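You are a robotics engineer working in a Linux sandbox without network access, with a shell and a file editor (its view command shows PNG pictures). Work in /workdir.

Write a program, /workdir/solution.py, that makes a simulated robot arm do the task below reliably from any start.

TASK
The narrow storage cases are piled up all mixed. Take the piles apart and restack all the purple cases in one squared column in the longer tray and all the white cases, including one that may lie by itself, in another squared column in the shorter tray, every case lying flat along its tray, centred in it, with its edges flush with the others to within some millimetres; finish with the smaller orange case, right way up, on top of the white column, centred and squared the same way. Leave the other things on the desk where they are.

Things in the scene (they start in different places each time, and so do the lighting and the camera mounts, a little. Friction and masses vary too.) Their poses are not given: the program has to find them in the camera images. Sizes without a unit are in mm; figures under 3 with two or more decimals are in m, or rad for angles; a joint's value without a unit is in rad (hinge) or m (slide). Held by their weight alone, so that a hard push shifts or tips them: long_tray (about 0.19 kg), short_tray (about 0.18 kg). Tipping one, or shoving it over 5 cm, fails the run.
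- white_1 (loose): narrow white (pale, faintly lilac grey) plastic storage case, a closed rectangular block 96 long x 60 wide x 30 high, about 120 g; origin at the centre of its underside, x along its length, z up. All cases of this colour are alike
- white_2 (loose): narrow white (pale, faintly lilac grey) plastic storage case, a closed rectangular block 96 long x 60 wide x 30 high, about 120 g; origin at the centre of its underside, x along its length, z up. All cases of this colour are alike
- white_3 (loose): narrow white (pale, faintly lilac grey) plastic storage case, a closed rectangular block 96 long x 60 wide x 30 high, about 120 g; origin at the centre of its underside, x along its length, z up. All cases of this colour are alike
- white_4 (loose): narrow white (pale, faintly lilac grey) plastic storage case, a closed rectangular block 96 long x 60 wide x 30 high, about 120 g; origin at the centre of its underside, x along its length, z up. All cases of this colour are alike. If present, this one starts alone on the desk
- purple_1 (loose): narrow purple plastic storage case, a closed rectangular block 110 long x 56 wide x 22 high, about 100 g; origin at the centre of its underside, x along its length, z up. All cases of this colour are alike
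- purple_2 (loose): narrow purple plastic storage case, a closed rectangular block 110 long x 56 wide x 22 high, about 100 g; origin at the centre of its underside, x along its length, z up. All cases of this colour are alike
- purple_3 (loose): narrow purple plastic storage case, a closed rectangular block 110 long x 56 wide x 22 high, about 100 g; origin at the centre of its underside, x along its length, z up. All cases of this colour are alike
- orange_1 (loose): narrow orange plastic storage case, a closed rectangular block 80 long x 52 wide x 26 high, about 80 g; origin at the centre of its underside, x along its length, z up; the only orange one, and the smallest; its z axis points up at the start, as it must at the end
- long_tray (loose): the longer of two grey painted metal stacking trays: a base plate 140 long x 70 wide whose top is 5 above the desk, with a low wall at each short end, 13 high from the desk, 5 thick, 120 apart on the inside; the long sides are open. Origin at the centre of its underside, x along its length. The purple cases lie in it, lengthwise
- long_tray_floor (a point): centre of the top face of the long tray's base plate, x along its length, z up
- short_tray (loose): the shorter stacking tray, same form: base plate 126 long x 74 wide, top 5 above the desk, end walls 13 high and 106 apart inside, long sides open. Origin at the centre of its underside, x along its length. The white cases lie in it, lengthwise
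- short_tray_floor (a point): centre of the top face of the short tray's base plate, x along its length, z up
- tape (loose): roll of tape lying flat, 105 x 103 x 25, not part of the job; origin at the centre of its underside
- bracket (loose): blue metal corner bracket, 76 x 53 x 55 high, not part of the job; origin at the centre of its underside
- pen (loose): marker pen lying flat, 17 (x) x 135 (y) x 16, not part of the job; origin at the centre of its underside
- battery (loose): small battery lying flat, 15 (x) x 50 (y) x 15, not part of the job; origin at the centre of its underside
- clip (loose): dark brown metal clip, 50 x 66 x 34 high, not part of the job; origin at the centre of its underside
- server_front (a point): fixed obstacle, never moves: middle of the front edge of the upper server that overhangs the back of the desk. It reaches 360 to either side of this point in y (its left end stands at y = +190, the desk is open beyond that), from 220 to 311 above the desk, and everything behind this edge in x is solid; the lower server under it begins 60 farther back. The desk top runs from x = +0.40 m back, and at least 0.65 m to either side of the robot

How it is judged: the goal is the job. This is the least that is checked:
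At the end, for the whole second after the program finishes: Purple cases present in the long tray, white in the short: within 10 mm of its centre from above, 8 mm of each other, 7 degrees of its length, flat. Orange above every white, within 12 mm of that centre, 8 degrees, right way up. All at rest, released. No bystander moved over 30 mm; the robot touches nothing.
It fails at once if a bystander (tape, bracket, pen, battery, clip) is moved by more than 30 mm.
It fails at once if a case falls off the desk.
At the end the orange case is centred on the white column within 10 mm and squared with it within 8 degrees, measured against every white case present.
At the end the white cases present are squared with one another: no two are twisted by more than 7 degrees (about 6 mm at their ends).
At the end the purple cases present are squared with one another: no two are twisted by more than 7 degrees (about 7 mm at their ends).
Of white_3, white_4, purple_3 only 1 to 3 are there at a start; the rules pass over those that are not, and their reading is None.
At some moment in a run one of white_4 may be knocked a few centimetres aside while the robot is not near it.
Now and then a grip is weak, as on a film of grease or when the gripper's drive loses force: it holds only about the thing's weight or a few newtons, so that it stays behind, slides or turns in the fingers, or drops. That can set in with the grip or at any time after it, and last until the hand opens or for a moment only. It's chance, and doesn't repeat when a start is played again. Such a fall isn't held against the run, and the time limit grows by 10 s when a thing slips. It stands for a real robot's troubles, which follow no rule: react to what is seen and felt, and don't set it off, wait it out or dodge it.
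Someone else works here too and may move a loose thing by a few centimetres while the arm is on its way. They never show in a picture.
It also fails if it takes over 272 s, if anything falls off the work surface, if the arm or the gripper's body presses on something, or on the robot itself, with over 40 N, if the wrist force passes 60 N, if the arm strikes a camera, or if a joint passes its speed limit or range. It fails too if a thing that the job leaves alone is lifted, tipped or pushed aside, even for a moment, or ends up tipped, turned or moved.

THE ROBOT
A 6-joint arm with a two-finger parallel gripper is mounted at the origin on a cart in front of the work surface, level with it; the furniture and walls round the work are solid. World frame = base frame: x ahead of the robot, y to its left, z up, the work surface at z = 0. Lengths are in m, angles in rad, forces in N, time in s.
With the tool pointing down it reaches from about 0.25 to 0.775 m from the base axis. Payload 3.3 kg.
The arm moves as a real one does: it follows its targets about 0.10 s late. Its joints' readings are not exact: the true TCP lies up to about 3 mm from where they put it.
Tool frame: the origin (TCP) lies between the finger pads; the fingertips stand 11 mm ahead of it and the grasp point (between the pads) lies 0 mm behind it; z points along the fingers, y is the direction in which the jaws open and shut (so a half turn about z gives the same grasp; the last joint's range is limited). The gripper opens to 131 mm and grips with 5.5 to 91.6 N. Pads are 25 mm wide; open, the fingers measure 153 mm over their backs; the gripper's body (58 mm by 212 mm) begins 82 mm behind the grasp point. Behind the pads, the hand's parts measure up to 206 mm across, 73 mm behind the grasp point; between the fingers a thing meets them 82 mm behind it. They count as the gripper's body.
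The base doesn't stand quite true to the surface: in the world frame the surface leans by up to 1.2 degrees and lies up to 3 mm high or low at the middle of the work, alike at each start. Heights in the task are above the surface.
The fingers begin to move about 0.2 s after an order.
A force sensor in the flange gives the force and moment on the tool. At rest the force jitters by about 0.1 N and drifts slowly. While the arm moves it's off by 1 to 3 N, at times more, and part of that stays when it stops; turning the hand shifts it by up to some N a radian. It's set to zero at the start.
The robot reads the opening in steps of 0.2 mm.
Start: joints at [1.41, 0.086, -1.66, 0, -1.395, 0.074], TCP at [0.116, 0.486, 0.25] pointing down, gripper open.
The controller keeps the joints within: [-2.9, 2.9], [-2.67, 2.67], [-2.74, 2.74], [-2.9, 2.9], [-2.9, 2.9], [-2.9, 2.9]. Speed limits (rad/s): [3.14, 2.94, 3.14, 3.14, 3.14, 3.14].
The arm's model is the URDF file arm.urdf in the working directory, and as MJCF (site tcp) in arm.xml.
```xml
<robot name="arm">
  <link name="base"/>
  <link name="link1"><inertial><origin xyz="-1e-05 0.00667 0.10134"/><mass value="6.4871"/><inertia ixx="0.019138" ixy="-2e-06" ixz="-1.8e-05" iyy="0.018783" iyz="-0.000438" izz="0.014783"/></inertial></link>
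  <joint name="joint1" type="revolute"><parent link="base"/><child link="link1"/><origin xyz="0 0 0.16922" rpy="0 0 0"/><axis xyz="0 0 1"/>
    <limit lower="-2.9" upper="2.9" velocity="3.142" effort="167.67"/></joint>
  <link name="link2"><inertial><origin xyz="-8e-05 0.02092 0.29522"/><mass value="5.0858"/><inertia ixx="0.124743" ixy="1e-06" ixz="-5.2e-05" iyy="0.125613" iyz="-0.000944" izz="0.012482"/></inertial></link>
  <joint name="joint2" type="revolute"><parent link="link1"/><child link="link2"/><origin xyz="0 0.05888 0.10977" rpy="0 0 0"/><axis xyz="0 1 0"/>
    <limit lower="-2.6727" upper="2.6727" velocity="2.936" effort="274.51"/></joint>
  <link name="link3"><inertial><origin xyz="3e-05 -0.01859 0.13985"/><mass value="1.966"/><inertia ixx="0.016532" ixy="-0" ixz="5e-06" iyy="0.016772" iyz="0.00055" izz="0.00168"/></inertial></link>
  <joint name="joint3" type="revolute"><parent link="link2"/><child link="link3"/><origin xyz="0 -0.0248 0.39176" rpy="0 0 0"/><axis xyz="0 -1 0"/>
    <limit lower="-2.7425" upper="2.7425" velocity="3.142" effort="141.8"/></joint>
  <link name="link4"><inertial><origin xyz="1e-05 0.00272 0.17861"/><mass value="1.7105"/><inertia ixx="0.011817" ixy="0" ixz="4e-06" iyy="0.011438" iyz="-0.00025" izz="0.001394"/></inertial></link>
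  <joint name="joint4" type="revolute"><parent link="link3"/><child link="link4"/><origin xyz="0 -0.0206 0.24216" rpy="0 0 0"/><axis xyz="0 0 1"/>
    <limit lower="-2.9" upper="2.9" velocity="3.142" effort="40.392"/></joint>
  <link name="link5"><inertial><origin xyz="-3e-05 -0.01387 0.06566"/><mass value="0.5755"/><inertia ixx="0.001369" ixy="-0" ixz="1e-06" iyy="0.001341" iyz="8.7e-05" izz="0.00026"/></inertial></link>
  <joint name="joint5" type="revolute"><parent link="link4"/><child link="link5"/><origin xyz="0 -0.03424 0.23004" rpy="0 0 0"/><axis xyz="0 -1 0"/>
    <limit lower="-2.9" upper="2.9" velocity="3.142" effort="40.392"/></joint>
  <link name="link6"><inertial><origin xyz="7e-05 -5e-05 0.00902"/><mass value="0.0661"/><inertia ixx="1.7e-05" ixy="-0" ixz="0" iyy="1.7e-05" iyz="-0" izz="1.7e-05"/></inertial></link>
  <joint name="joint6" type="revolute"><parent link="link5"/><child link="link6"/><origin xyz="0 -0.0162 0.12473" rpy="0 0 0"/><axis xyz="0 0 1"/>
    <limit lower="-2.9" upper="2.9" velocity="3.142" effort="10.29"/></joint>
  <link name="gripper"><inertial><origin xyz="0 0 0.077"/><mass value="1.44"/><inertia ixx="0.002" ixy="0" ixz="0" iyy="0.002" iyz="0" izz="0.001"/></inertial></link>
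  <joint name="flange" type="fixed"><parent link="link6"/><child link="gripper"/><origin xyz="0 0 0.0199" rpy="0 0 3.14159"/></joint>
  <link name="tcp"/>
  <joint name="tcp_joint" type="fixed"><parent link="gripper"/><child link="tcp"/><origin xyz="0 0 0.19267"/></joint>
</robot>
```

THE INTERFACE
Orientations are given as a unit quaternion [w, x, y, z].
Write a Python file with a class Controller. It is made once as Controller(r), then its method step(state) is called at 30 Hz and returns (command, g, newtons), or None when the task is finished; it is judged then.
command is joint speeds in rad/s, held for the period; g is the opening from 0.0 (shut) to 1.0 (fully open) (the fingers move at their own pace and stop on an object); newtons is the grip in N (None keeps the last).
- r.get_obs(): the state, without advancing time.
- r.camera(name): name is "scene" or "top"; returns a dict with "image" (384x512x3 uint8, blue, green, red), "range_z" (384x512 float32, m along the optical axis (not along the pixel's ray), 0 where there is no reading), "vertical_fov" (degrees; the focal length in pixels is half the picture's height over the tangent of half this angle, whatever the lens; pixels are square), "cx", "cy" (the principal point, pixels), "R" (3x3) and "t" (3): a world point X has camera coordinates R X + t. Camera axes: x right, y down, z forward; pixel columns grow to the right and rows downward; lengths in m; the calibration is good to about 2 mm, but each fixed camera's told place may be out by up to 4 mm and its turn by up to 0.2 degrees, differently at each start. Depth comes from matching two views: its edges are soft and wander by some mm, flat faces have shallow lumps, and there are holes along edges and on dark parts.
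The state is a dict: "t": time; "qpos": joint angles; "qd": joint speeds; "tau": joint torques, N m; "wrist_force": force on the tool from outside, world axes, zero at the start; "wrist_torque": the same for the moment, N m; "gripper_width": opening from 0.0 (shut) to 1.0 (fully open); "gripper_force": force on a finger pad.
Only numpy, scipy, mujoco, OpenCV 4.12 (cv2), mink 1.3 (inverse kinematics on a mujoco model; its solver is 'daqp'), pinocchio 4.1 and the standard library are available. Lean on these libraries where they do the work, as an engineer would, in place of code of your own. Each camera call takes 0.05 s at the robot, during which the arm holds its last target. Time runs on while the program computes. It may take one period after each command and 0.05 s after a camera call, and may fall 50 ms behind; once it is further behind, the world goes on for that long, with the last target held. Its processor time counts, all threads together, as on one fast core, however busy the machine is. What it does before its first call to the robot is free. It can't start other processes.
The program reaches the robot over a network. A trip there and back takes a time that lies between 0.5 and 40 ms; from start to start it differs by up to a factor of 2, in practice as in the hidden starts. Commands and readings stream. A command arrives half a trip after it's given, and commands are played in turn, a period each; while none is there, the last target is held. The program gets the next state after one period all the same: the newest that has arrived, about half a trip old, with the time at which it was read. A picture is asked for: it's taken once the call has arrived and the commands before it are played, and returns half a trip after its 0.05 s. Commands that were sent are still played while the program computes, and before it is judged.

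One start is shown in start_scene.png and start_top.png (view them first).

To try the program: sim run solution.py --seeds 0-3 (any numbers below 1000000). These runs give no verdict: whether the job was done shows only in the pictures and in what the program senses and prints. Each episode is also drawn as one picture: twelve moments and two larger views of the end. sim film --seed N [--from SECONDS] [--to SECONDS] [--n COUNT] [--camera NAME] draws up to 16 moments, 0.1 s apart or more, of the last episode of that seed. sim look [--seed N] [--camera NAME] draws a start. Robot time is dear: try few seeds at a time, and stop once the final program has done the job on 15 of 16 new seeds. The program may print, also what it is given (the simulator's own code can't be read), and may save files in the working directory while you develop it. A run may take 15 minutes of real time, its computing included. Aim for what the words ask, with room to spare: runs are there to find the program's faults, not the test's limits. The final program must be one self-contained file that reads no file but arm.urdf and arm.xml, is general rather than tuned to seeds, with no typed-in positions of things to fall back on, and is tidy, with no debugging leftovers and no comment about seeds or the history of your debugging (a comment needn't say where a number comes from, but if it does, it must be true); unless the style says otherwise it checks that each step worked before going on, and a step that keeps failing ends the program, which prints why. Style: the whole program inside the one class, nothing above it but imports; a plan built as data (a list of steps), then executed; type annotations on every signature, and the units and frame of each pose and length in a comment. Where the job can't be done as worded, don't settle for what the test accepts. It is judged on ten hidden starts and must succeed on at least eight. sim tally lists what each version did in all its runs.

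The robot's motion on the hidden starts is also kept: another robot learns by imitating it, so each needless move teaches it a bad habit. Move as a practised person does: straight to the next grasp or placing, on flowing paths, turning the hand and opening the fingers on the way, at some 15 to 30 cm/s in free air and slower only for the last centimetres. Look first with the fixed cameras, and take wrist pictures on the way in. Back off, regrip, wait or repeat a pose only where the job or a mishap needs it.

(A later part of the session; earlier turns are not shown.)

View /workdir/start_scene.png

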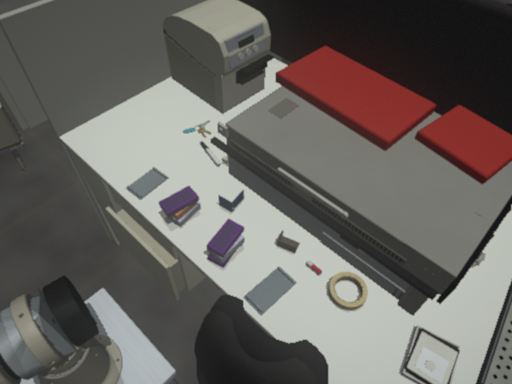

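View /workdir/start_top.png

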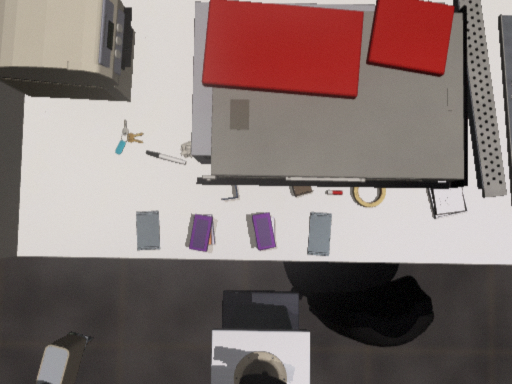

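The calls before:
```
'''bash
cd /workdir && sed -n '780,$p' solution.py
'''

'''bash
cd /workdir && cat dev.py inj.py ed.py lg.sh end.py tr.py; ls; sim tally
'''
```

```text
                break  # the arm no longer follows
            yield self._command(self._raised(self.hand, -self.CREEP * self.DT))
            yield from self._check_grip()
            forces.append(self.state["wrist_force"][2])
        yield self._command(self._raised(self.hand, self._measured_hand()[2] - self.hand[2] + 0.0007))

    # ------------------------------------------------------------------ surveying

    def _first_look(self) -> None:
        """Find the desk, the overhang, the trays and the piles, and line the two cameras up."""
        shots = {name: self.r.camera(name) for name in ("top", "scene")}
        planes = []
        for name, shot in shots.items():
            self.to_base[name] = np.eye(4)
            points = self._points(self._view(name, shot))
            planes.append(self._desk_plane(points[self._over_desk(points) & (np.abs(points[..., 2]) < 0.025)][::3]))
            self.to_base[name][2, [0, 1, 3]] = planes[-1]
        self.desk = np.mean(planes, axis=0)
        top, scene = (self._view(name, shot) for name, shot in shots.items())
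        self.trays = self._find_trays(top)

        # Least squares for the top camera's xy minus the scene camera's, as a linear function of y.
        normal, right = np.diag(np.array([0.01, 0.005, 0.01, 0.005]) ** -2.0), np.zeros(4)
        for thing in [*self.trays.values(), *self._plateaus([top, scene])]:
            fits = [self._search(thing, [view], 0.02, 0.25) for view in (top, scene)]
            if all(fit.pose is not None for fit in fits):
                weight = np.linalg.inv(sum(np.linalg.inv(fit.info)[:2, :2] for fit in fits) + 1e-6 * np.eye(2))
                model = np.kron(np.eye(2), [1.0, thing.pose[1]])
                normal += model.T @ weight @ model
                right += model.T @ weight @ (fits[0].pose - fits[1].pose)[:2]
        shift = np.linalg.solve(normal, right)
        self.to_base["top"][:2, [3, 1]] += shift.reshape(2, 2)
        self.offset[:4] = 0.4 * shift
        for tray in self.trays.values():
            tray.pose[:2] -= shift.reshape(2, 2) @ [1.0, tray.pose[1]]
        top = self._view("top", shots["top"])

        x, y, z = self._points(top)[top.depth > 0].T
        self.server_x = float(np.percentile(x[(z > self.SERVER_UNDERSIDE) & (x > 0.5) & (np.abs(y) < 0.3)], 0.3))
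        self.chair = np.c_[x, y, z][(z > 0.03) & (x > 0.18) & (x < self.WORK_X[0]) & (y < 0.0)][::4]
        self._survey([top, scene])
        if not self.cases:
            raise self.Failure("no cases were found")
        self.total_height = self._stacked_height()
        self.bystanders, self.first_scene = self.clutter, scene

    def _view(self, name: str, shot: dict[str, Any]) -> View:
        depth = shot["range_z"]
        focal = depth.shape[0] / 2 / np.tan(np.radians(shot["vertical_fov"]) / 2)
        lens = np.array([[focal, 0.0, shot["cx"]], [0.0, focal, shot["cy"]], [0.0, 0.0, 1.0]])
        project = lens @ np.c_[shot["R"], shot["t"]] @ self.to_base[name]
        inverse = np.linalg.inv(project[:, :3])
        eye = -inverse @ project[:, 3]
        height = np.where(depth > 0, depth * (self.pixels @ inverse[2].astype(np.float32)) + np.float32(eye[2]), -9)
        height = np.where(depth > 0, height, cv2.dilate(height, np.ones((3, 3))))
        height[height < -8] = 1.0
        cover = height - 0.25 * np.clip(cv2.dilate(height, np.ones((7, 7))) - 0.15, 0.0, 0.3)
        return self.View(name, shot["image"], depth, height, cover, project, eye)

    def _points(self, view: View) -> np.ndarray:
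        """Desk-frame point per pixel; the camera's own position where there is no reading."""
        return cv2.transform(self.pixels * view.depth[..., None], np.c_[np.linalg.inv(view.project[:, :3]), view.eye])

    def _pixel(self, view: View, points: np.ndarray) -> np.ndarray:
        """[column, row] of desk-frame points."""
        pixel = points @ view.project[:, :3].T + view.project[:, 3]
        return pixel[..., :2] / pixel[..., 2:]

    def _over_desk(self, points: np.ndarray) -> np.ndarray:
        return ((points[..., 0] > self.WORK_X[0]) & (points[..., 0] < self.WORK_X[1])
                & (points[..., 1] > self.WORK_Y[0]) & (points[..., 1] < self.WORK_Y[1]))

    def _overhead(self, view: View) -> np.ndarray:
        """The pixels on or next to anything taller than a column: the arm, the server, the chair."""
        return cv2.dilate(((view.height > 0.175) & (view.depth > 0)).astype(np.uint8), np.ones((13, 13))) > 0

    def _desk_plane(self, points: np.ndarray) -> np.ndarray:
        """[a, b, c] of the plane z = a x + b y + c under whatever lies on it."""
        design, keep = np.c_[points[:, :2], np.ones(len(points))], np.ones(len(points), bool)
        for band in (0.012, 0.007, 0.005, 0.005, 0.005):
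            plane = np.linalg.lstsq(design[keep], points[keep, 2], rcond=None)[0]
            keep = np.abs(points[:, 2] - design @ plane) < band
        return plane

    def _patch(self, view: View, picture: np.ndarray, pose: np.ndarray, z: float, half: np.ndarray,
               spacing: float) -> np.ndarray:
        """A picture redrawn on the level z round a pose, `half` pixels each way, columns along its yaw."""
        axes = self._axes(pose[2]).T * spacing
        plane = np.vstack([np.c_[axes, pose[:2] - axes @ half], [0.0, 0.0, z], [0.0, 0.0, 1.0]])
        return cv2.warpPerspective(picture, view.project @ plane, tuple(2 * half + 1), borderMode=cv2.BORDER_REPLICATE,
                                   flags=cv2.INTER_LINEAR | cv2.WARP_INVERSE_MAP)

    def _find_trays(self, top: View) -> dict[str, Thing]:
        """Try both trays on every low, dark patch of the desk and keep the best pair."""
        spacing, middle = 0.004, np.array([np.mean(self.WORK_X), np.mean(self.WORK_Y), 0.0])
        half = np.round(np.array([np.ptp(self.WORK_X), np.ptp(self.WORK_Y)]) / 2 / spacing).astype(int)
        red = self._patch(top, top.image, middle, 0.005, half, spacing)[..., 2]
        low = np.abs(self._patch(top, top.height, middle, 0.005, half, spacing) - 0.005) < 0.014
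        dark = low & (red < 0.93 * np.median(red[low]))
        inside = ndimage.distance_transform_edt(np.pad(dark, 1))[1:-1, 1:-1] * spacing
        found = {"long": [], "short": []}
        while inside.max() > 0.02:
            row, column = np.unravel_index(inside.argmax(), inside.shape)
            inside[max(row - 10, 0):row + 11] = 0.0
            start = middle + np.r_[(np.array([column, row]) - half) * spacing, 0.0]
            for kind, fits in found.items():
                fit = self._search(self.Thing(kind, start, self.SIZE[kind][2]), [top], 0.05, 0.7)
                if fit.pose is not None:
                    fits.append(fit)
        pairs = [pair for pair in itertools.product(*found.values())
                 if np.linalg.norm(pair[0].pose[:2] - pair[1].pose[:2]) > 0.06]
        if not pairs:
            raise self.Failure("the two trays were not found")
        best = max(pairs, key=lambda pair: sum(fit.support * fit.share for fit in pair))
        return {kind: self.Thing(kind, fit.pose, self.SIZE[kind][2]) for kind, fit in zip(found, best)}

    def _plateaus(self, views: list[View]) -> list[Thing]:
        """Rough poses of the case-sized plateaus in the first view, tallest first."""
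        top = views[0]
        points = self._points(top)
        height = cv2.medianBlur(top.height, 3)
        height[self._overhead(top) | (height > 0.175) | ~self._over_desk(points)] = 0.0
        cases = []
        while (core := cv2.erode(height, cv2.getStructuringElement(cv2.MORPH_ELLIPSE, (7, 7)))).max() > 0.014:
            peak = np.unravel_index(core.argmax(), core.shape)
            labels, _ = ndimage.label(height > core[peak] - 0.011)
            region = labels == labels[peak]
            height[cv2.dilate(region.astype(np.uint8), np.ones((7, 7))) > 0] = 0.0
            xy = points[region & (top.depth > 0), :2]
            spread, directions = np.linalg.eigh(np.cov(xy.T))
            width, length = np.sqrt(12 * spread)
            if 0.06 < length < 0.14 and 0.035 < width < 0.085:
                pose = np.r_[xy.mean(axis=0), self._half_turn(np.arctan2(directions[1, 1], directions[0, 1]))]
                case = self.Thing(None, pose, float(np.median(top.height[region])))
                if self._identify(case, views):
                    self._measure_height(case, views)
                    cases.append(case)
        return cases

    def _survey(self, views: list[View]) -> None:
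        """Find everything afresh in a clear pair of views (top, scene)."""
        self.cases = []
        for case in self._plateaus(views):
            if self._settle(case, views):
                self.cases.append(case)
        for tray in self.trays.values():
            self._track(tray, views)
        for _ in range(3):
            if self.total_height - self._stacked_height() < 0.012 or (stray := self._find_stray(views)) is None:
                break
            self.cases.append(stray)
        self._update_clutter(views[0])
        self.lost_track = False

    def _settle(self, case: Thing, views: list[View]) -> bool:
        """Refine a roughly known case; returns whether it is one and lies flat."""
        flips = (0.0, np.pi) if abs(case.pose[2]) > 1.0 else (0.0,)
        fit = max((self._search(replace(case, pose=case.pose + [0.0, 0.0, flip]), views, 0.016, 0.3) for flip in flips),
                  key=lambda each: each.support)
        if fit.support < 15:
            return False
        heights = self._patch(views[0], views[0].height, fit.pose, case.top, np.array([10, 5]), 0.003)
        slopes = [np.polyfit(np.arange(n) * 0.003, heights.mean(axis=axis), 1)[0] for axis, n in enumerate((21, 11))]
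        if abs(slopes[0]) > 0.2 or abs(slopes[1]) > 0.3:
            return False
        case.pose, case.info, case.readings = fit.pose, fit.info, {}
        case.upside_down = case.kind == "orange" and fit.panel_share < 0.25
        self._measure_height(case, views)
        return True

    def _unexplained(self, points: np.ndarray) -> np.ndarray:
        """Which desk-frame points stand up from the desk and belong to no known case or tray."""
        result = self._over_desk(points) & (points[:, 2] > 0.014) & (points[:, 2] < 0.175)
        for thing in [*self.cases, *self.trays.values()]:
            size = np.array(self.SIZE[thing.kind] if thing.kind else (0.12, 0.09, 0.02))
            local = (points - np.r_[thing.pose[:2], thing.top - size[2] / 2]) @ self._rotation(thing)
            if not thing.tilt.any():
                local[:, 2] = np.maximum(local[:, 2], 0.0)  # a stack reaches down to the desk
            twisted_pile = thing.top > 0.04 and not thing.tilt.any() and not self._tray_under(thing)
            margin = 0.028 if twisted_pile else 0.012
            result &= (np.abs(local) > size / 2 + [margin, margin, 0.018]).any(axis=1)
        return result

    def _update_clutter(self, top: View) -> None:
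        """Renew the clutter wherever the top view shows the desk free of the arm."""
        def free(points: np.ndarray) -> np.ndarray:
            return (np.linalg.norm(points[:, :2] - self.hand[:2], axis=1) > 0.2) | (self.hand[0] < self.WORK_X[0])

        overhead, height = self._overhead(top), cv2.medianBlur(top.height, 3)
        fringe = height < 0.5 * cv2.dilate(np.where(height < 1, height, 0), np.ones((7, 7)))  # the blur round a step
        raised = ndimage.binary_opening((height > 0.015) & (height < 0.175) & ~overhead & ~fringe, np.ones((2, 2)))
        new = self._points(top)[raised][::2]
        column, row = np.round(self._pixel(top, self.clutter)).astype(int).T
        points = np.vstack([self.clutter[overhead[row, column] | ~free(self.clutter)], new[free(new)]])
        self.clutter = points[self._unexplained(points)]

    def _box_heights(self, thing: Thing, eye: np.ndarray, rays: np.ndarray, to_desk: bool) -> np.ndarray:
        """Height at which each ray from the eye meets a case, or its whole stack if to_desk; 0 for a miss."""
        half, rotation = np.array(self.SIZE[thing.kind]) / 2, self._rotation(thing)
        if to_desk:
            half[2] = thing.top / 2
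        origin, directions = (eye - np.r_[thing.pose[:2], thing.top - half[2]]) @ rotation, rays @ rotation
        middle, spread = -origin / directions, half / np.abs(directions)
        enter, leave = (middle - spread).max(axis=-1), (middle + spread).min(axis=-1)
        return np.where(leave > enter, eye[2] + enter * rays[..., 2], 0.0)

    def _find_stray(self, views: list[View]) -> Thing | None:
        """A fallen case in any attitude: the box that best explains the depth round an unexplained lump."""
        top = views[0]
        points = self._points(top)
        lumps = self._unexplained(points.reshape(-1, 3)).reshape(top.depth.shape) & ~self._overhead(top)
        labels, count = ndimage.label(ndimage.binary_opening(ndimage.binary_closing(lumps)))
        best_gain, best = 0.0, None
        for label in range(1, count + 1):
            region = (labels == label) & lumps
            apart = np.linalg.norm(points[region][:, None, :2] - self.bystanders[:, :2], axis=2).min(axis=1, initial=1.0)
            region[region] = apart > 0.012
            if region.sum() < 70:
                continue
            upper = region & (top.height >= np.median(top.height[region]))
            kind = self._kind_of(np.median(top.image[upper], axis=0))
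            stray, gain = self._fit_box(kind, points[region], views)
            if gain > best_gain:
                best_gain, best = gain, stray
        if best is None:
            return None
        flat = replace(best, tilt=np.zeros(2))
        return flat if np.linalg.norm(best.tilt) < 0.25 and self._settle(flat, views) else best

    def _fit_box(self, kind: str, lump: np.ndarray, views: list[View]) -> tuple[Thing, float]:
        """The case that fits a lump of desk-frame points, and by how much it lowers the depth misfit (0: no fit)."""
        centre, peak, size = lump.mean(axis=0), np.percentile(lump[:, 2], 95), np.array(self.SIZE[kind])
        windows = []
        for view in views:
            column, row = np.round(self._pixel(view, centre)).astype(int)
            window = np.s_[max(row - 30, 0):row + 31, max(column - 30, 0):column + 31]
            rays = self.pixels[window] @ np.linalg.inv(view.project[:, :3]).T
            known = [self._box_heights(thing, view.eye, rays, not thing.tilt.any())
                     for thing in (*self.cases, *self.trays.values())]
            valid = (view.depth[window] > 0) & ~self._overhead(view)[window] & (view.height[window] > -0.01)
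            windows.append((view.eye, rays, np.max(known, axis=0), view.height[window], valid))

        def box(values: np.ndarray) -> Controller.Thing:
            return self.Thing(kind, values[:3].copy(), values[3] + size[2] / 2, values[4:].copy())

        def misfit(values: np.ndarray) -> np.ndarray:
            return np.concatenate([
< truncated lines 248-286 >
...half_turn(np.arctan2(level[1], level[0]))], tilt=tilt)

    # ------------------------------------------------------------------ tracking

    def _look(self, names: tuple[str, ...], skip: Thing | None = None) -> list[View]:
        """Take pictures and bring every thing that shows in them up to date."""
        views = [self._view(name, self.r.camera(name)) for name in names]
        for thing in [*self.cases, *self.trays.values()]:
            if thing is not skip and not thing.tilt.any():
                self._track(thing, views)
        if names[0] == "top":
            self._update_clutter(views[0])
        else:
            self.clutter = self.clutter[self._unexplained(self.clutter)]
        return views

    def _track(self, thing: Thing, views: list[View]) -> bool:
        """Update one flat thing; returns whether it was seen well. It takes good evidence to say it has moved."""
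        if thing.kind is None:
            return self._uncover(thing, views)
        is_case = thing in self.cases
        fit = self._locate(thing, views, 0.064, 0.6)
        if fit.pose is None:
            thing.missing |= is_case and self._lid_shares(thing, thing.pose, views)[1] > 0.2
            return False
        change = fit.pose - thing.pose
        laden = not is_case and any(self._tray_under(case) is thing for case in self.cases)
        moved = np.linalg.norm(change[:2]) > (0.006 if laden else 0.004) or abs(change[2]) > 0.07
        if moved:
            if fit.support < 14 or fit.share <= 0.5:
                return False
            if is_case and fit.support < 30:  # little of it shows, so the depth must agree
                before, after = (self._lid_shares(thing, pose, views)[1] for pose in (thing.pose, fit.pose))
                if before < after + 0.04:
                    return False
            thing.pose, thing.info = fit.pose, fit.info
        elif not laden and fit.support >= 20:
            thing.info = 0.8 * thing.info + fit.info
            thing.pose = thing.pose + np.linalg.solve(thing.info, fit.info @ change)
        thing.missing = False
        if is_case and (moved or thing.readings):
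            self._measure_height(thing, views)
        return fit.support >= 14

    def _uncover(self, thing: Thing, views: list[View]) -> bool:
        """Find the kind and pose of a case whose cover has been taken off; returns whether it was seen well."""
        case = replace(thing)
        fit = self._search(case, views, 0.026, 0.9) if self._identify(case, views) else self.Fit()
        if fit.support < 16 or fit.share <= 0.35:
            return False
        thing.kind, thing.pose, thing.info = case.kind, fit.pose, fit.info
        self._measure_height(thing, views)
        return True

    def _locate(self, thing: Thing, views: list[View], reach: float, turn: float) -> Fit:
        """Fit a thing where it is believed to be; unless that fits well, search within a distance and an angle."""
        near = self._fit(thing, thing.pose, views, turn > 0)
        if near.hidden or (near.pose is not None and near.share > 0.65):
            return near
        far = self._search(thing, views, reach, turn)
        better = far.support > 1.2 * near.support + 3 or (near.pose is not None and far.share > near.share + 0.2)
        if far.pose is not None and (np.linalg.norm(far.pose[:2] - thing.pose[:2]) < 0.004
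                                     or (better and far.share > 0.35)):
            return far
        return near if near.pose is not None else self.Fit()

    def _lid(self, case: Thing, view: View) -> tuple[np.ndarray, np.ndarray]:
        """Colours and heights seen on the middle of a case's lid."""
        colours, heights = (self._patch(view, picture, case.pose, case.top, np.array([10, 5]), 0.003)
                            for picture in (view.image, view.height))
        level = np.abs(heights - case.top) < 0.008
        return colours[level], heights[level]

    def _lid_shares(self, case: Thing, pose: np.ndarray, views: list[View]) -> tuple[float, float]:
        """For a case at a pose: the shares of its lid where the depth agrees, and where it shows something lower."""
        half = np.round((np.array(self.SIZE[case.kind][:2]) / 2 - 0.012) / 0.003).astype(int)
        rise = np.array([self._patch(view, view.height, pose, case.top, half, 0.003) for view in views]) - case.top
        return (np.abs(rise) < 0.008).any(axis=0).mean(), (rise < -0.015).all(axis=0).mean()

    def _kind_of(self, colour: np.ndarray) -> str:
        blue, green, red = colour
        return "orange" if red > 1.4 * blue else "purple" if green < 0.78 * blue else "white"

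    def _identify(self, case: Thing, views: list[View]) -> bool:
        """Set a case's kind from the colour of its lid; returns whether enough of it shows."""
        colours = np.vstack([self._lid(case, view)[0] for view in views])
        if len(colours) < 50:
            return False
        case.kind = self._kind_of(np.median(colours, axis=0))
        return True

    def _measure_height(self, case: Thing, views: list[View]) -> None:
        """Update a lid's height: the mean of its readings, rounded to a stack of whole cases if one is that high."""
        for view in views:
            _, heights = self._lid(case, view)
            if len(heights) > 150:
                case.readings.setdefault(view.name, []).append(float(heights.mean()))
        if not case.readings:
            return
        seen = np.mean([np.mean(heights) for heights in case.readings.values()])
        tray = self._tray_under(case)
        white, purple, orange = (self.SIZE[kind][2] for kind in ("white", "purple", "orange"))
        below = itertools.product(range(5), range(4), range(1 if case.kind == "orange" else 2))
        stacks = np.array(list(below)) @ [white, purple, orange] + self.SIZE[case.kind][2] + (tray.top if tray else 0.0)
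        nearest = stacks[np.argmin(np.abs(stacks - seen))]
        case.top = float(nearest if abs(nearest - seen) < 0.0035 else seen)

    def _edges(self, thing: Thing, view: View, yaw: float) -> list[tuple[int, int, float, float, float, float, bool]]:
        """A thing's edges in its own frame: (axis across, outward sign, place, from, to, height, is panel)."""
        half = np.array(self.SIZE[thing.kind][:2]) / 2
        back, front, side = self.PANEL_INSET
        outline = np.array([-half, half])
        panel = outline + [[back, side], [-front, -side]]
        towards_eye = self._axes(yaw) @ (view.eye[:2] - thing.pose[:2])
        edges = []
        for axis, (end, sign) in itertools.product((0, 1), enumerate((-1, 1))):
            if thing.kind in self.TRAY_OF:
                boxes = [(outline, thing.top, False), (panel, thing.top, True)]
            elif sign * towards_eye[axis] > half[axis]:  # this side of the tray faces the camera
                boxes = [(outline, 0.0, False)]
            else:
                boxes = [(outline, thing.top if axis else self.WALL_HEIGHT, False)]
            edges += [(axis, sign, box[end, axis], box[0, 1 - axis] + 0.003, box[1, 1 - axis] - 0.003, z, is_panel)
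                      for box, z, is_panel in boxes]
        return edges

    def _search(self, thing: Thing, views: list[View], reach: float, turn: float) -> Fit:
        """Slide and turn the thing's edges over the pictures, then refine the best match."""
        spacing, is_case = 0.002, thing.kind in self.TRAY_OF
        size = np.round(np.array(self.SIZE[thing.kind][:2]) / 2 / spacing).astype(int)
        n = round(reach / spacing)
        half = size + n + 8
        contrast = np.float32([self.CONTRAST[thing.kind]]) / (0.025 if is_case else 0.06)

        def summed(picture: np.ndarray, box: np.ndarray, centre: np.ndarray) -> np.ndarray:
            """For every trial shift, the sum over a box of pixels round a centre."""
            column, row = half + np.round(centre).astype(int) - n
            sums = cv2.boxFilter(picture, -1, tuple(box), normalize=False)
            return sums[row:row + 2 * n + 1, column:column + 2 * n + 1]

        best, pose = -np.inf, thing.pose
        for yaw in thing.pose[2] + 0.07 * np.arange(-round(turn / 0.07), round(turn / 0.07) + 1):
            score, around = 0.0, np.r_[thing.pose[:2], yaw]
            for view in views:
                image = self._patch(view, view.image, around, thing.top, half, spacing).astype(np.float32)
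                rise = self._patch(view, view.height, around, thing.top, half, spacing) - np.float32(thing.top)
                cover = self._patch(view, view.cover, around, thing.top, half, spacing)
                seen = cv2.erode((cover < thing.top + 0.014).astype(np.float32), np.ones((3, 3)))
                logs = cv2.log(image + 8)
                slopes = [cv2.Sobel(logs, -1, 1 - axis, axis, scale=1 / 8) for axis in (0, 1)]
                signed = [np.tanh(cv2.transform(slope, contrast)) for slope in slopes]
                strong = [np.tanh(cv2.transform(np.abs(slope), np.full((1, 3), 4.0))) for slope in slopes]
                ray = self._axes(yaw) @ (thing.pose[:2] - view.eye[:2]) / view.eye[2]
                for axis, sign, place, first, last, z, is_panel in self._edges(thing, view, yaw):
                    edge = strong[axis] if is_case and not is_panel else sign * signed[axis]
                    order = slice(None, None, 1 - 2 * axis)
                    box = np.array([1, round((last - first) / spacing) | 1])[order]
                    centre = np.array([place, (first + last) / 2])[order] + ray * (z - thing.top)
                    score = score + summed((edge - 0.25) * seen, box, centre / spacing) * (1.5 - 0.5 * axis)
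                if is_case:
                    level = (np.abs(rise) < 0.008) - 2 * (rise < -0.013).astype(np.float32)
                    score = score + 0.1 * summed(level, 2 * size - 5, np.zeros(2))
            row, column = np.unravel_index(score.argmax(), score.shape)
            if score[row, column] > best:
                best = score[row, column]
                pose = around + np.r_[(np.array([column, row]) - n) * spacing @ self._axes(yaw), 0.0]
        return self._fit(thing, pose, views, turn > 0)

    def _edge_offsets(self, thing: Thing, pose: np.ndarray, view: View) -> np.ndarray:
        """Per visible piece of edge: [axis, outward sign, place along it, is panel, outward offset, strength, shadowed]."""
        pieces = []
        for axis, sign, place, first, last, z, is_panel in self._edges(thing, view, pose[2]):
            count = round((last - first) / 0.009)
            pieces += [(axis, sign, place, first + (i + 0.5) * (last - first) / count, z, is_panel)
                       for i in range(count)]
        axis, sign, place, along, z, is_panel = np.array(pieces).T
        steps = np.arange(-6, 7) * 0.001
        out = place[:, None, None] + sign[:, None, None] * steps[:, None]
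        local = np.stack(np.broadcast_arrays(out, along[:, None, None] + [-0.003, 0.0, 0.003], z[:, None, None]), -1)
        local[axis == 1] = local[axis == 1][..., [1, 0, 2]]
        local[..., :2] = pose[:2] + local[..., :2] @ self._axes(pose[2])
        pixel = self._pixel(view, local).reshape(len(z), -1, 2).astype(np.float32)
        colour = cv2.remap(view.image, pixel, None, cv2.INTER_LINEAR).reshape(len(z), -1, 3, 3).mean(axis=2)
        cover = cv2.remap(view.cover, pixel, None, cv2.INTER_NEAREST, borderValue=1.0)
        seen = (cover > thing.top + 0.016).mean(axis=1) < 0.05
        profile = np.log(colour + 8) @ self.CONTRAST[thing.kind]
        shadowed = (is_panel == 1) & (np.ptp(profile[:, 2:-2], axis=1) > (0.7 if thing.kind == "purple" else 0.33))
        if thing.kind in self.TRAY_OF:  # a lid's outline is where the colour departs from the rim's
            departure = np.linalg.norm(colour - colour[:, :2].mean(axis=1, keepdims=True), axis=2)
            profile = np.where(is_panel[:, None], profile, departure / (2 * colour.mean(axis=(1, 2))[:, None] + 20))
        else:  # cubing the brightness keeps a wall's dark inner face from passing for the outline
            profile = np.exp(3 * (profile - profile.max(axis=1, keepdims=True))) / 2
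        slope = profile[:, 2:] - profile[:, :-2]
        slope = ndimage.gaussian_filter1d(slope, 0.8, axis=1, mode="nearest")
        peak, rows = slope[:, 1:-1].argmax(axis=1) + 1, np.arange(len(z))
        before, top, after = (slope[rows, peak + i] for i in (-1, 0, 1))
        offset = steps[peak + 1] + 0.001 * np.clip((before - after) / (2 * (before - 2 * top + after) - 1e-9), -1, 1)
        strength = np.clip(top / 0.03, 0.0, 1.0) * (top >= np.maximum(before, after)) * ~shadowed
        if thing.kind not in self.TRAY_OF and view.name == "scene":  # from the side, a lit wall can look like the desk
            strength[axis == 0] *= 0.5
        return np.c_[axis, sign, along, is_panel, offset, strength, shadowed][seen]

    def _fit(self, thing: Thing, pose: np.ndarray, views: list[View], may_turn: bool) -> Fit:
        """Robust least-squares fit of a thing's edges from a pose within a few mm, checked against the depth."""
        is_case = thing.kind in self.TRAY_OF
        prior = np.diag(np.array([0.02, 0.02, 0.15 if may_turn else 0.003]) ** -2.0)
        for _ in range(2):
            tables = [self._edge_offsets(thing, pose, view) for view in views]
            axis, sign, along, is_panel, offset, strength, shadowed = np.vstack(tables).T
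            if (axis == 0).sum() < 3 or (axis == 1).sum() < 4:
                return self.Fit(hidden=True)
            jacobian = sign[:, None] * np.c_[self._axes(pose[2])[axis.astype(int)], (2 * axis - 1) * along]
            trust = strength ** 2 / np.where((is_panel == 0) & is_case, 0.003, 0.0015) ** 2
            change = np.zeros(3)
            for scale in (0.004, 0.002, 0.0015, 0.0012):
                weight = trust / (1 + ((offset - jacobian @ change) / scale) ** 2)
                info = jacobian.T @ (weight[:, None] * jacobian) + prior
                change = np.linalg.solve(info, jacobian.T @ (weight * offset))
            pose = pose + change
        agrees = (np.abs(offset - jacobian @ change) < np.where(is_panel, 0.0018, 0.0024)) & (strength > 0.4)
        group = np.repeat(np.arange(len(views)), [len(table) for table in tables]) * 2 + is_panel
        unconfirmed = self.Fit(support=float(min(agrees.sum(), 11)))
        for direction in (0, 1):
            votes = [agrees[(axis == direction) & (group == each) & (shadowed == 0)] for each in np.unique(group)]
            if not any(vote.sum() >= 3 and vote.mean() > 0.6 for vote in votes):
                return unconfirmed
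        if is_case:
            level, lower = self._lid_shares(thing, pose, views)
            if level < 0.1 or lower > 0.3 * level:
                return self.Fit()
        return self.Fit(pose, info, float(agrees.sum()), min(agrees[axis == 0].mean(), agrees[axis == 1].mean()),
                        (agrees @ is_panel + 1) / (is_panel @ (1 - shadowed) + 1))
```

```text
import sys, pickle, time, os, numpy as np
sys.path.insert(0,'/workdir')
import solution
U=np.array([1e3,1e3,57.3])
def f(p): return np.round(np.asarray(p,float),1).tolist()
class Rec:
    def __init__(s,r,o): s.r=r; s.o=o
    def camera(s,n):
        c=s.r.camera(n); pickle.dump((n,s.o.state['t'],c),open(f'runs/{s.o.id}/{len(s.o.pics)}.pkl','wb')); s.o.pics.append(n); return c
class Controller(solution.Controller):
    def __init__(s,r):
        for s.id in range(len(os.listdir('runs')),999):
            try: os.mkdir(f'runs/{s.id}'); break
            except FileExistsError: pass
        s.f=open(f'logs/{s.id}.txt','w',buffering=1); print('run',s.id)
        s.pics=[]; s.log=[]; s.lines=[]; s.ev=[]; s.raw=r; super().__init__(Rec(r,s))
    def say(s,*a): s.f.write(f"{s.state['t']:6.2f} [{len(s.pics)-1}] "+' '.join(map(str,a))+'\n')
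    def d(s,t): return f"{t.kind}{f(t.pose*U)}@{t.top*1e3:.0f}"+(f" tilt{f(t.tilt*57.3)}" if t.tilt.any() else '')+' UPSIDE'*bool(t.upside_down)
    def _plan(s):
        p=super()._plan()
        s.say('PLAN',[x.action.__name__ for x in p][:1],*( [s.d(p[0].grasp.case),'->',s.d(p[0].site),'g',f([p[0].grasp.turn,p[0].grasp.pitch,p[0].grasp.slide*1e3,p[0].grasp.opening*1e3])] if p and p[0].grasp else []),'|',*[s.d(t) for t in s.cases]); return p
    def _track(s,t,v):
        k,p,z,l=t.kind,t.pose.copy(),t.top,t.missing; ok=super()._track(t,v); e=(t.pose-p)*U
        s.ev.append(('track',len(s.pics)-1,k,p,z,t.kind,t.pose.copy(),t.top))
        if k!=t.kind or np.abs(e).max()>1.5 or abs(z-t.top)>1e-3 or l!=t.missing: s.say('  track',v[0].name,k,f(e),s.d(t),'MISSING' if t.missing else '')
        return ok
    def _see_in_hand(s,g,top,v):
        p=s._pose_in_hand(g,s._measured_hand()); o=s.offset.copy(); q=super()._see_in_hand(g,top,v)
        s.ev.append(('hand',len(s.pics)-1,g.case.kind,p,top,g.case.kind,q,top))
        s.say('  inhand','PLACE' if s.held else 'pick',f((q-p)*U),'off',f(s.offset*1e3),'NOFIT' if (o==s.offset).all() else '','dz',f((s._measured_hand()[2]-top+s.SIZE[g.case.kind][2]-g.rise)*1e3),'F',f(s.state['wrist_force'])); return q
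    def step(s,st):
        t=time.process_time(); c=super().step(st); s.log.append((st,s.hand.copy(),s.opening,time.process_time()-t,s.held is not None))
        if c is None or len(s.log)%300==0 and 0:
            for n in('top','scene'): s.r.camera(n)
            i=s.id
            pickle.dump(dict(n=len(s.pics),log=s.log,ev=s.ev,to_base=s.to_base,desk=s.desk,trays={k:t.pose for k,t in s.trays.items()},cases=[(t.kind,t.pose,t.top) for t in s.cases]),open(f'runs/{i}/m.pkl','wb'))
        return c
import sys; sys.path.insert(0,'/workdir')
import dev, numpy as np
class Controller(dev.Controller):
    "Lets go of chosen cases in mid carry."
    def __init__(s,r): super().__init__(r); s.rng=np.random.default_rng(); s.n=0; s.cur=None; s.at=None; s.drop=0
    def step(s,st):
        if s.held is not s.cur:
            s.cur=s.held; s.at=None
            if s.held and not s._askew(s.held.case) and s.n<2 and s.rng.random()<.45: s.at=st['t']+s.rng.uniform(.6,1.5)
        if s.at and st['t']>s.at and s.hand[2]>.06 and s.held and np.linalg.norm(s.hand[:2]-s.trays[s.TRAY_OF[s.held.case.kind]].pose[:2])>.12: s.at=None; s.drop=6; s.n+=1; s.say('INJECT',s.held.case.kind,dev.f(s.hand*1e3))
        c=super().step(st)
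        if c is not None and s.drop: s.drop-=1; c=(c[0],(s.cur.span+.012)/.131 if s.cur else c[1],c[2])
        return c
def rep(a,b,f='/workdir/solution.py'):
    s=open(f).read(); assert s.count(a)==1,(s.count(a),a); open(f,'w').write(s.replace(a,b))
def between(a,b,new,f='/workdir/solution.py'):
    s=open(f).read(); assert s.count(a)==1,(s.count(a),a); i=s.index(a); j=s.index(b,i); open(f,'w').write(s[:i]+new+s[j:])
for i in "$@"; do echo "== $i"; grep -vE "inhand pick|track [a-z]+ None" logs/$i.txt | sed 's/ |.*//' | cut -c1-170; done
from rv import *
L=[]
for i in map(int,sys.argv[1:]):
    m,c,V=load(i); s=[]
    for k,z in(('short',.075),('long',.035)):
        best=[V(-2),V(-1)]
        for v in best: s.append(lab(crop(v,[*m['trays'][k][:2],z],4,40),f'{i} {k}'))
    L+=s
cv2.imwrite('b.png',grid(L,4))
from rv import *
def tr(i,a,b,k=2):
    m,c,V=load(i); c.desk=m['desk']; print('run',i)
    for st,h,o,dt,held in m['log'][::k]:
        if a<st['t']<b:
            c.state=st; p=c._measured_hand(); print(f"{st['t']:.2f}",h[:3]*1e3,(p-h)[:3]*1e3,st['wrist_force'],round(st['gripper_width']*131,1),round(st['gripper_force'],1))
if __name__=='__main__': tr(int(sys.argv[1]),*map(float,sys.argv[2:4]),int(sys.argv[4]))
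a.png
arm.urdf
arm.xml
b.png
bench.py
data
dev.py
ed.py
end.py
grab.py
inj.py
lg.sh
logs
off.py
off2.py
p1.py
pics
probe.py
runs
rv.py
solution.py
st.py
start_scene.png
start_top.png
tr.py
v2.py
v3.py
v4.py
view.py
version 1, grab.py: 1 runs, on seeds 1; peak wrist force 0 N, highest fall 0 mm, largest shift of a thing to be left alone 0 mm
version 2, grab.py: 11 runs, on seeds 2-12; peak wrist force 0 N, highest fall 0 mm, largest shift of a thing to be left alone 0 mm
version 3, probe.py: 1 runs, on seeds 1; peak wrist force 30 N, highest fall 0 mm, largest shift of a thing to be left alone 0 mm
version 4, dev.py: 1 runs, on seeds 1; peak wrist force 31 N, highest fall 0 mm, largest shift of a thing to be left alone 0 mm
version 5, dev.py: 1 runs, on seeds 1; peak wrist force 30 N, highest fall 0 mm, largest shift of a thing to be left alone 0 mm
version 6, dev.py: 4 runs, on seeds 2-5; peak wrist force 24 N, highest fall 0 mm, largest shift of a thing to be left alone 0 mm
version 7, dev.py: 4 runs, on seeds 6-9; peak wrist force 56 N, highest fall 13 mm, largest shift of a thing to be left alone 0 mm
version 8, dev.py: 4 runs, on seeds 5-6,8-9; peak wrist force 30 N, highest fall 4 mm, largest shift of a thing to be left alone 0 mm
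version 9, inj.py: 4 runs, on seeds 10-13; peak wrist force 62 N, highest fall 68 mm, largest shift of a thing to be left alone 0 mm
The program as it stands hasn't run.
```

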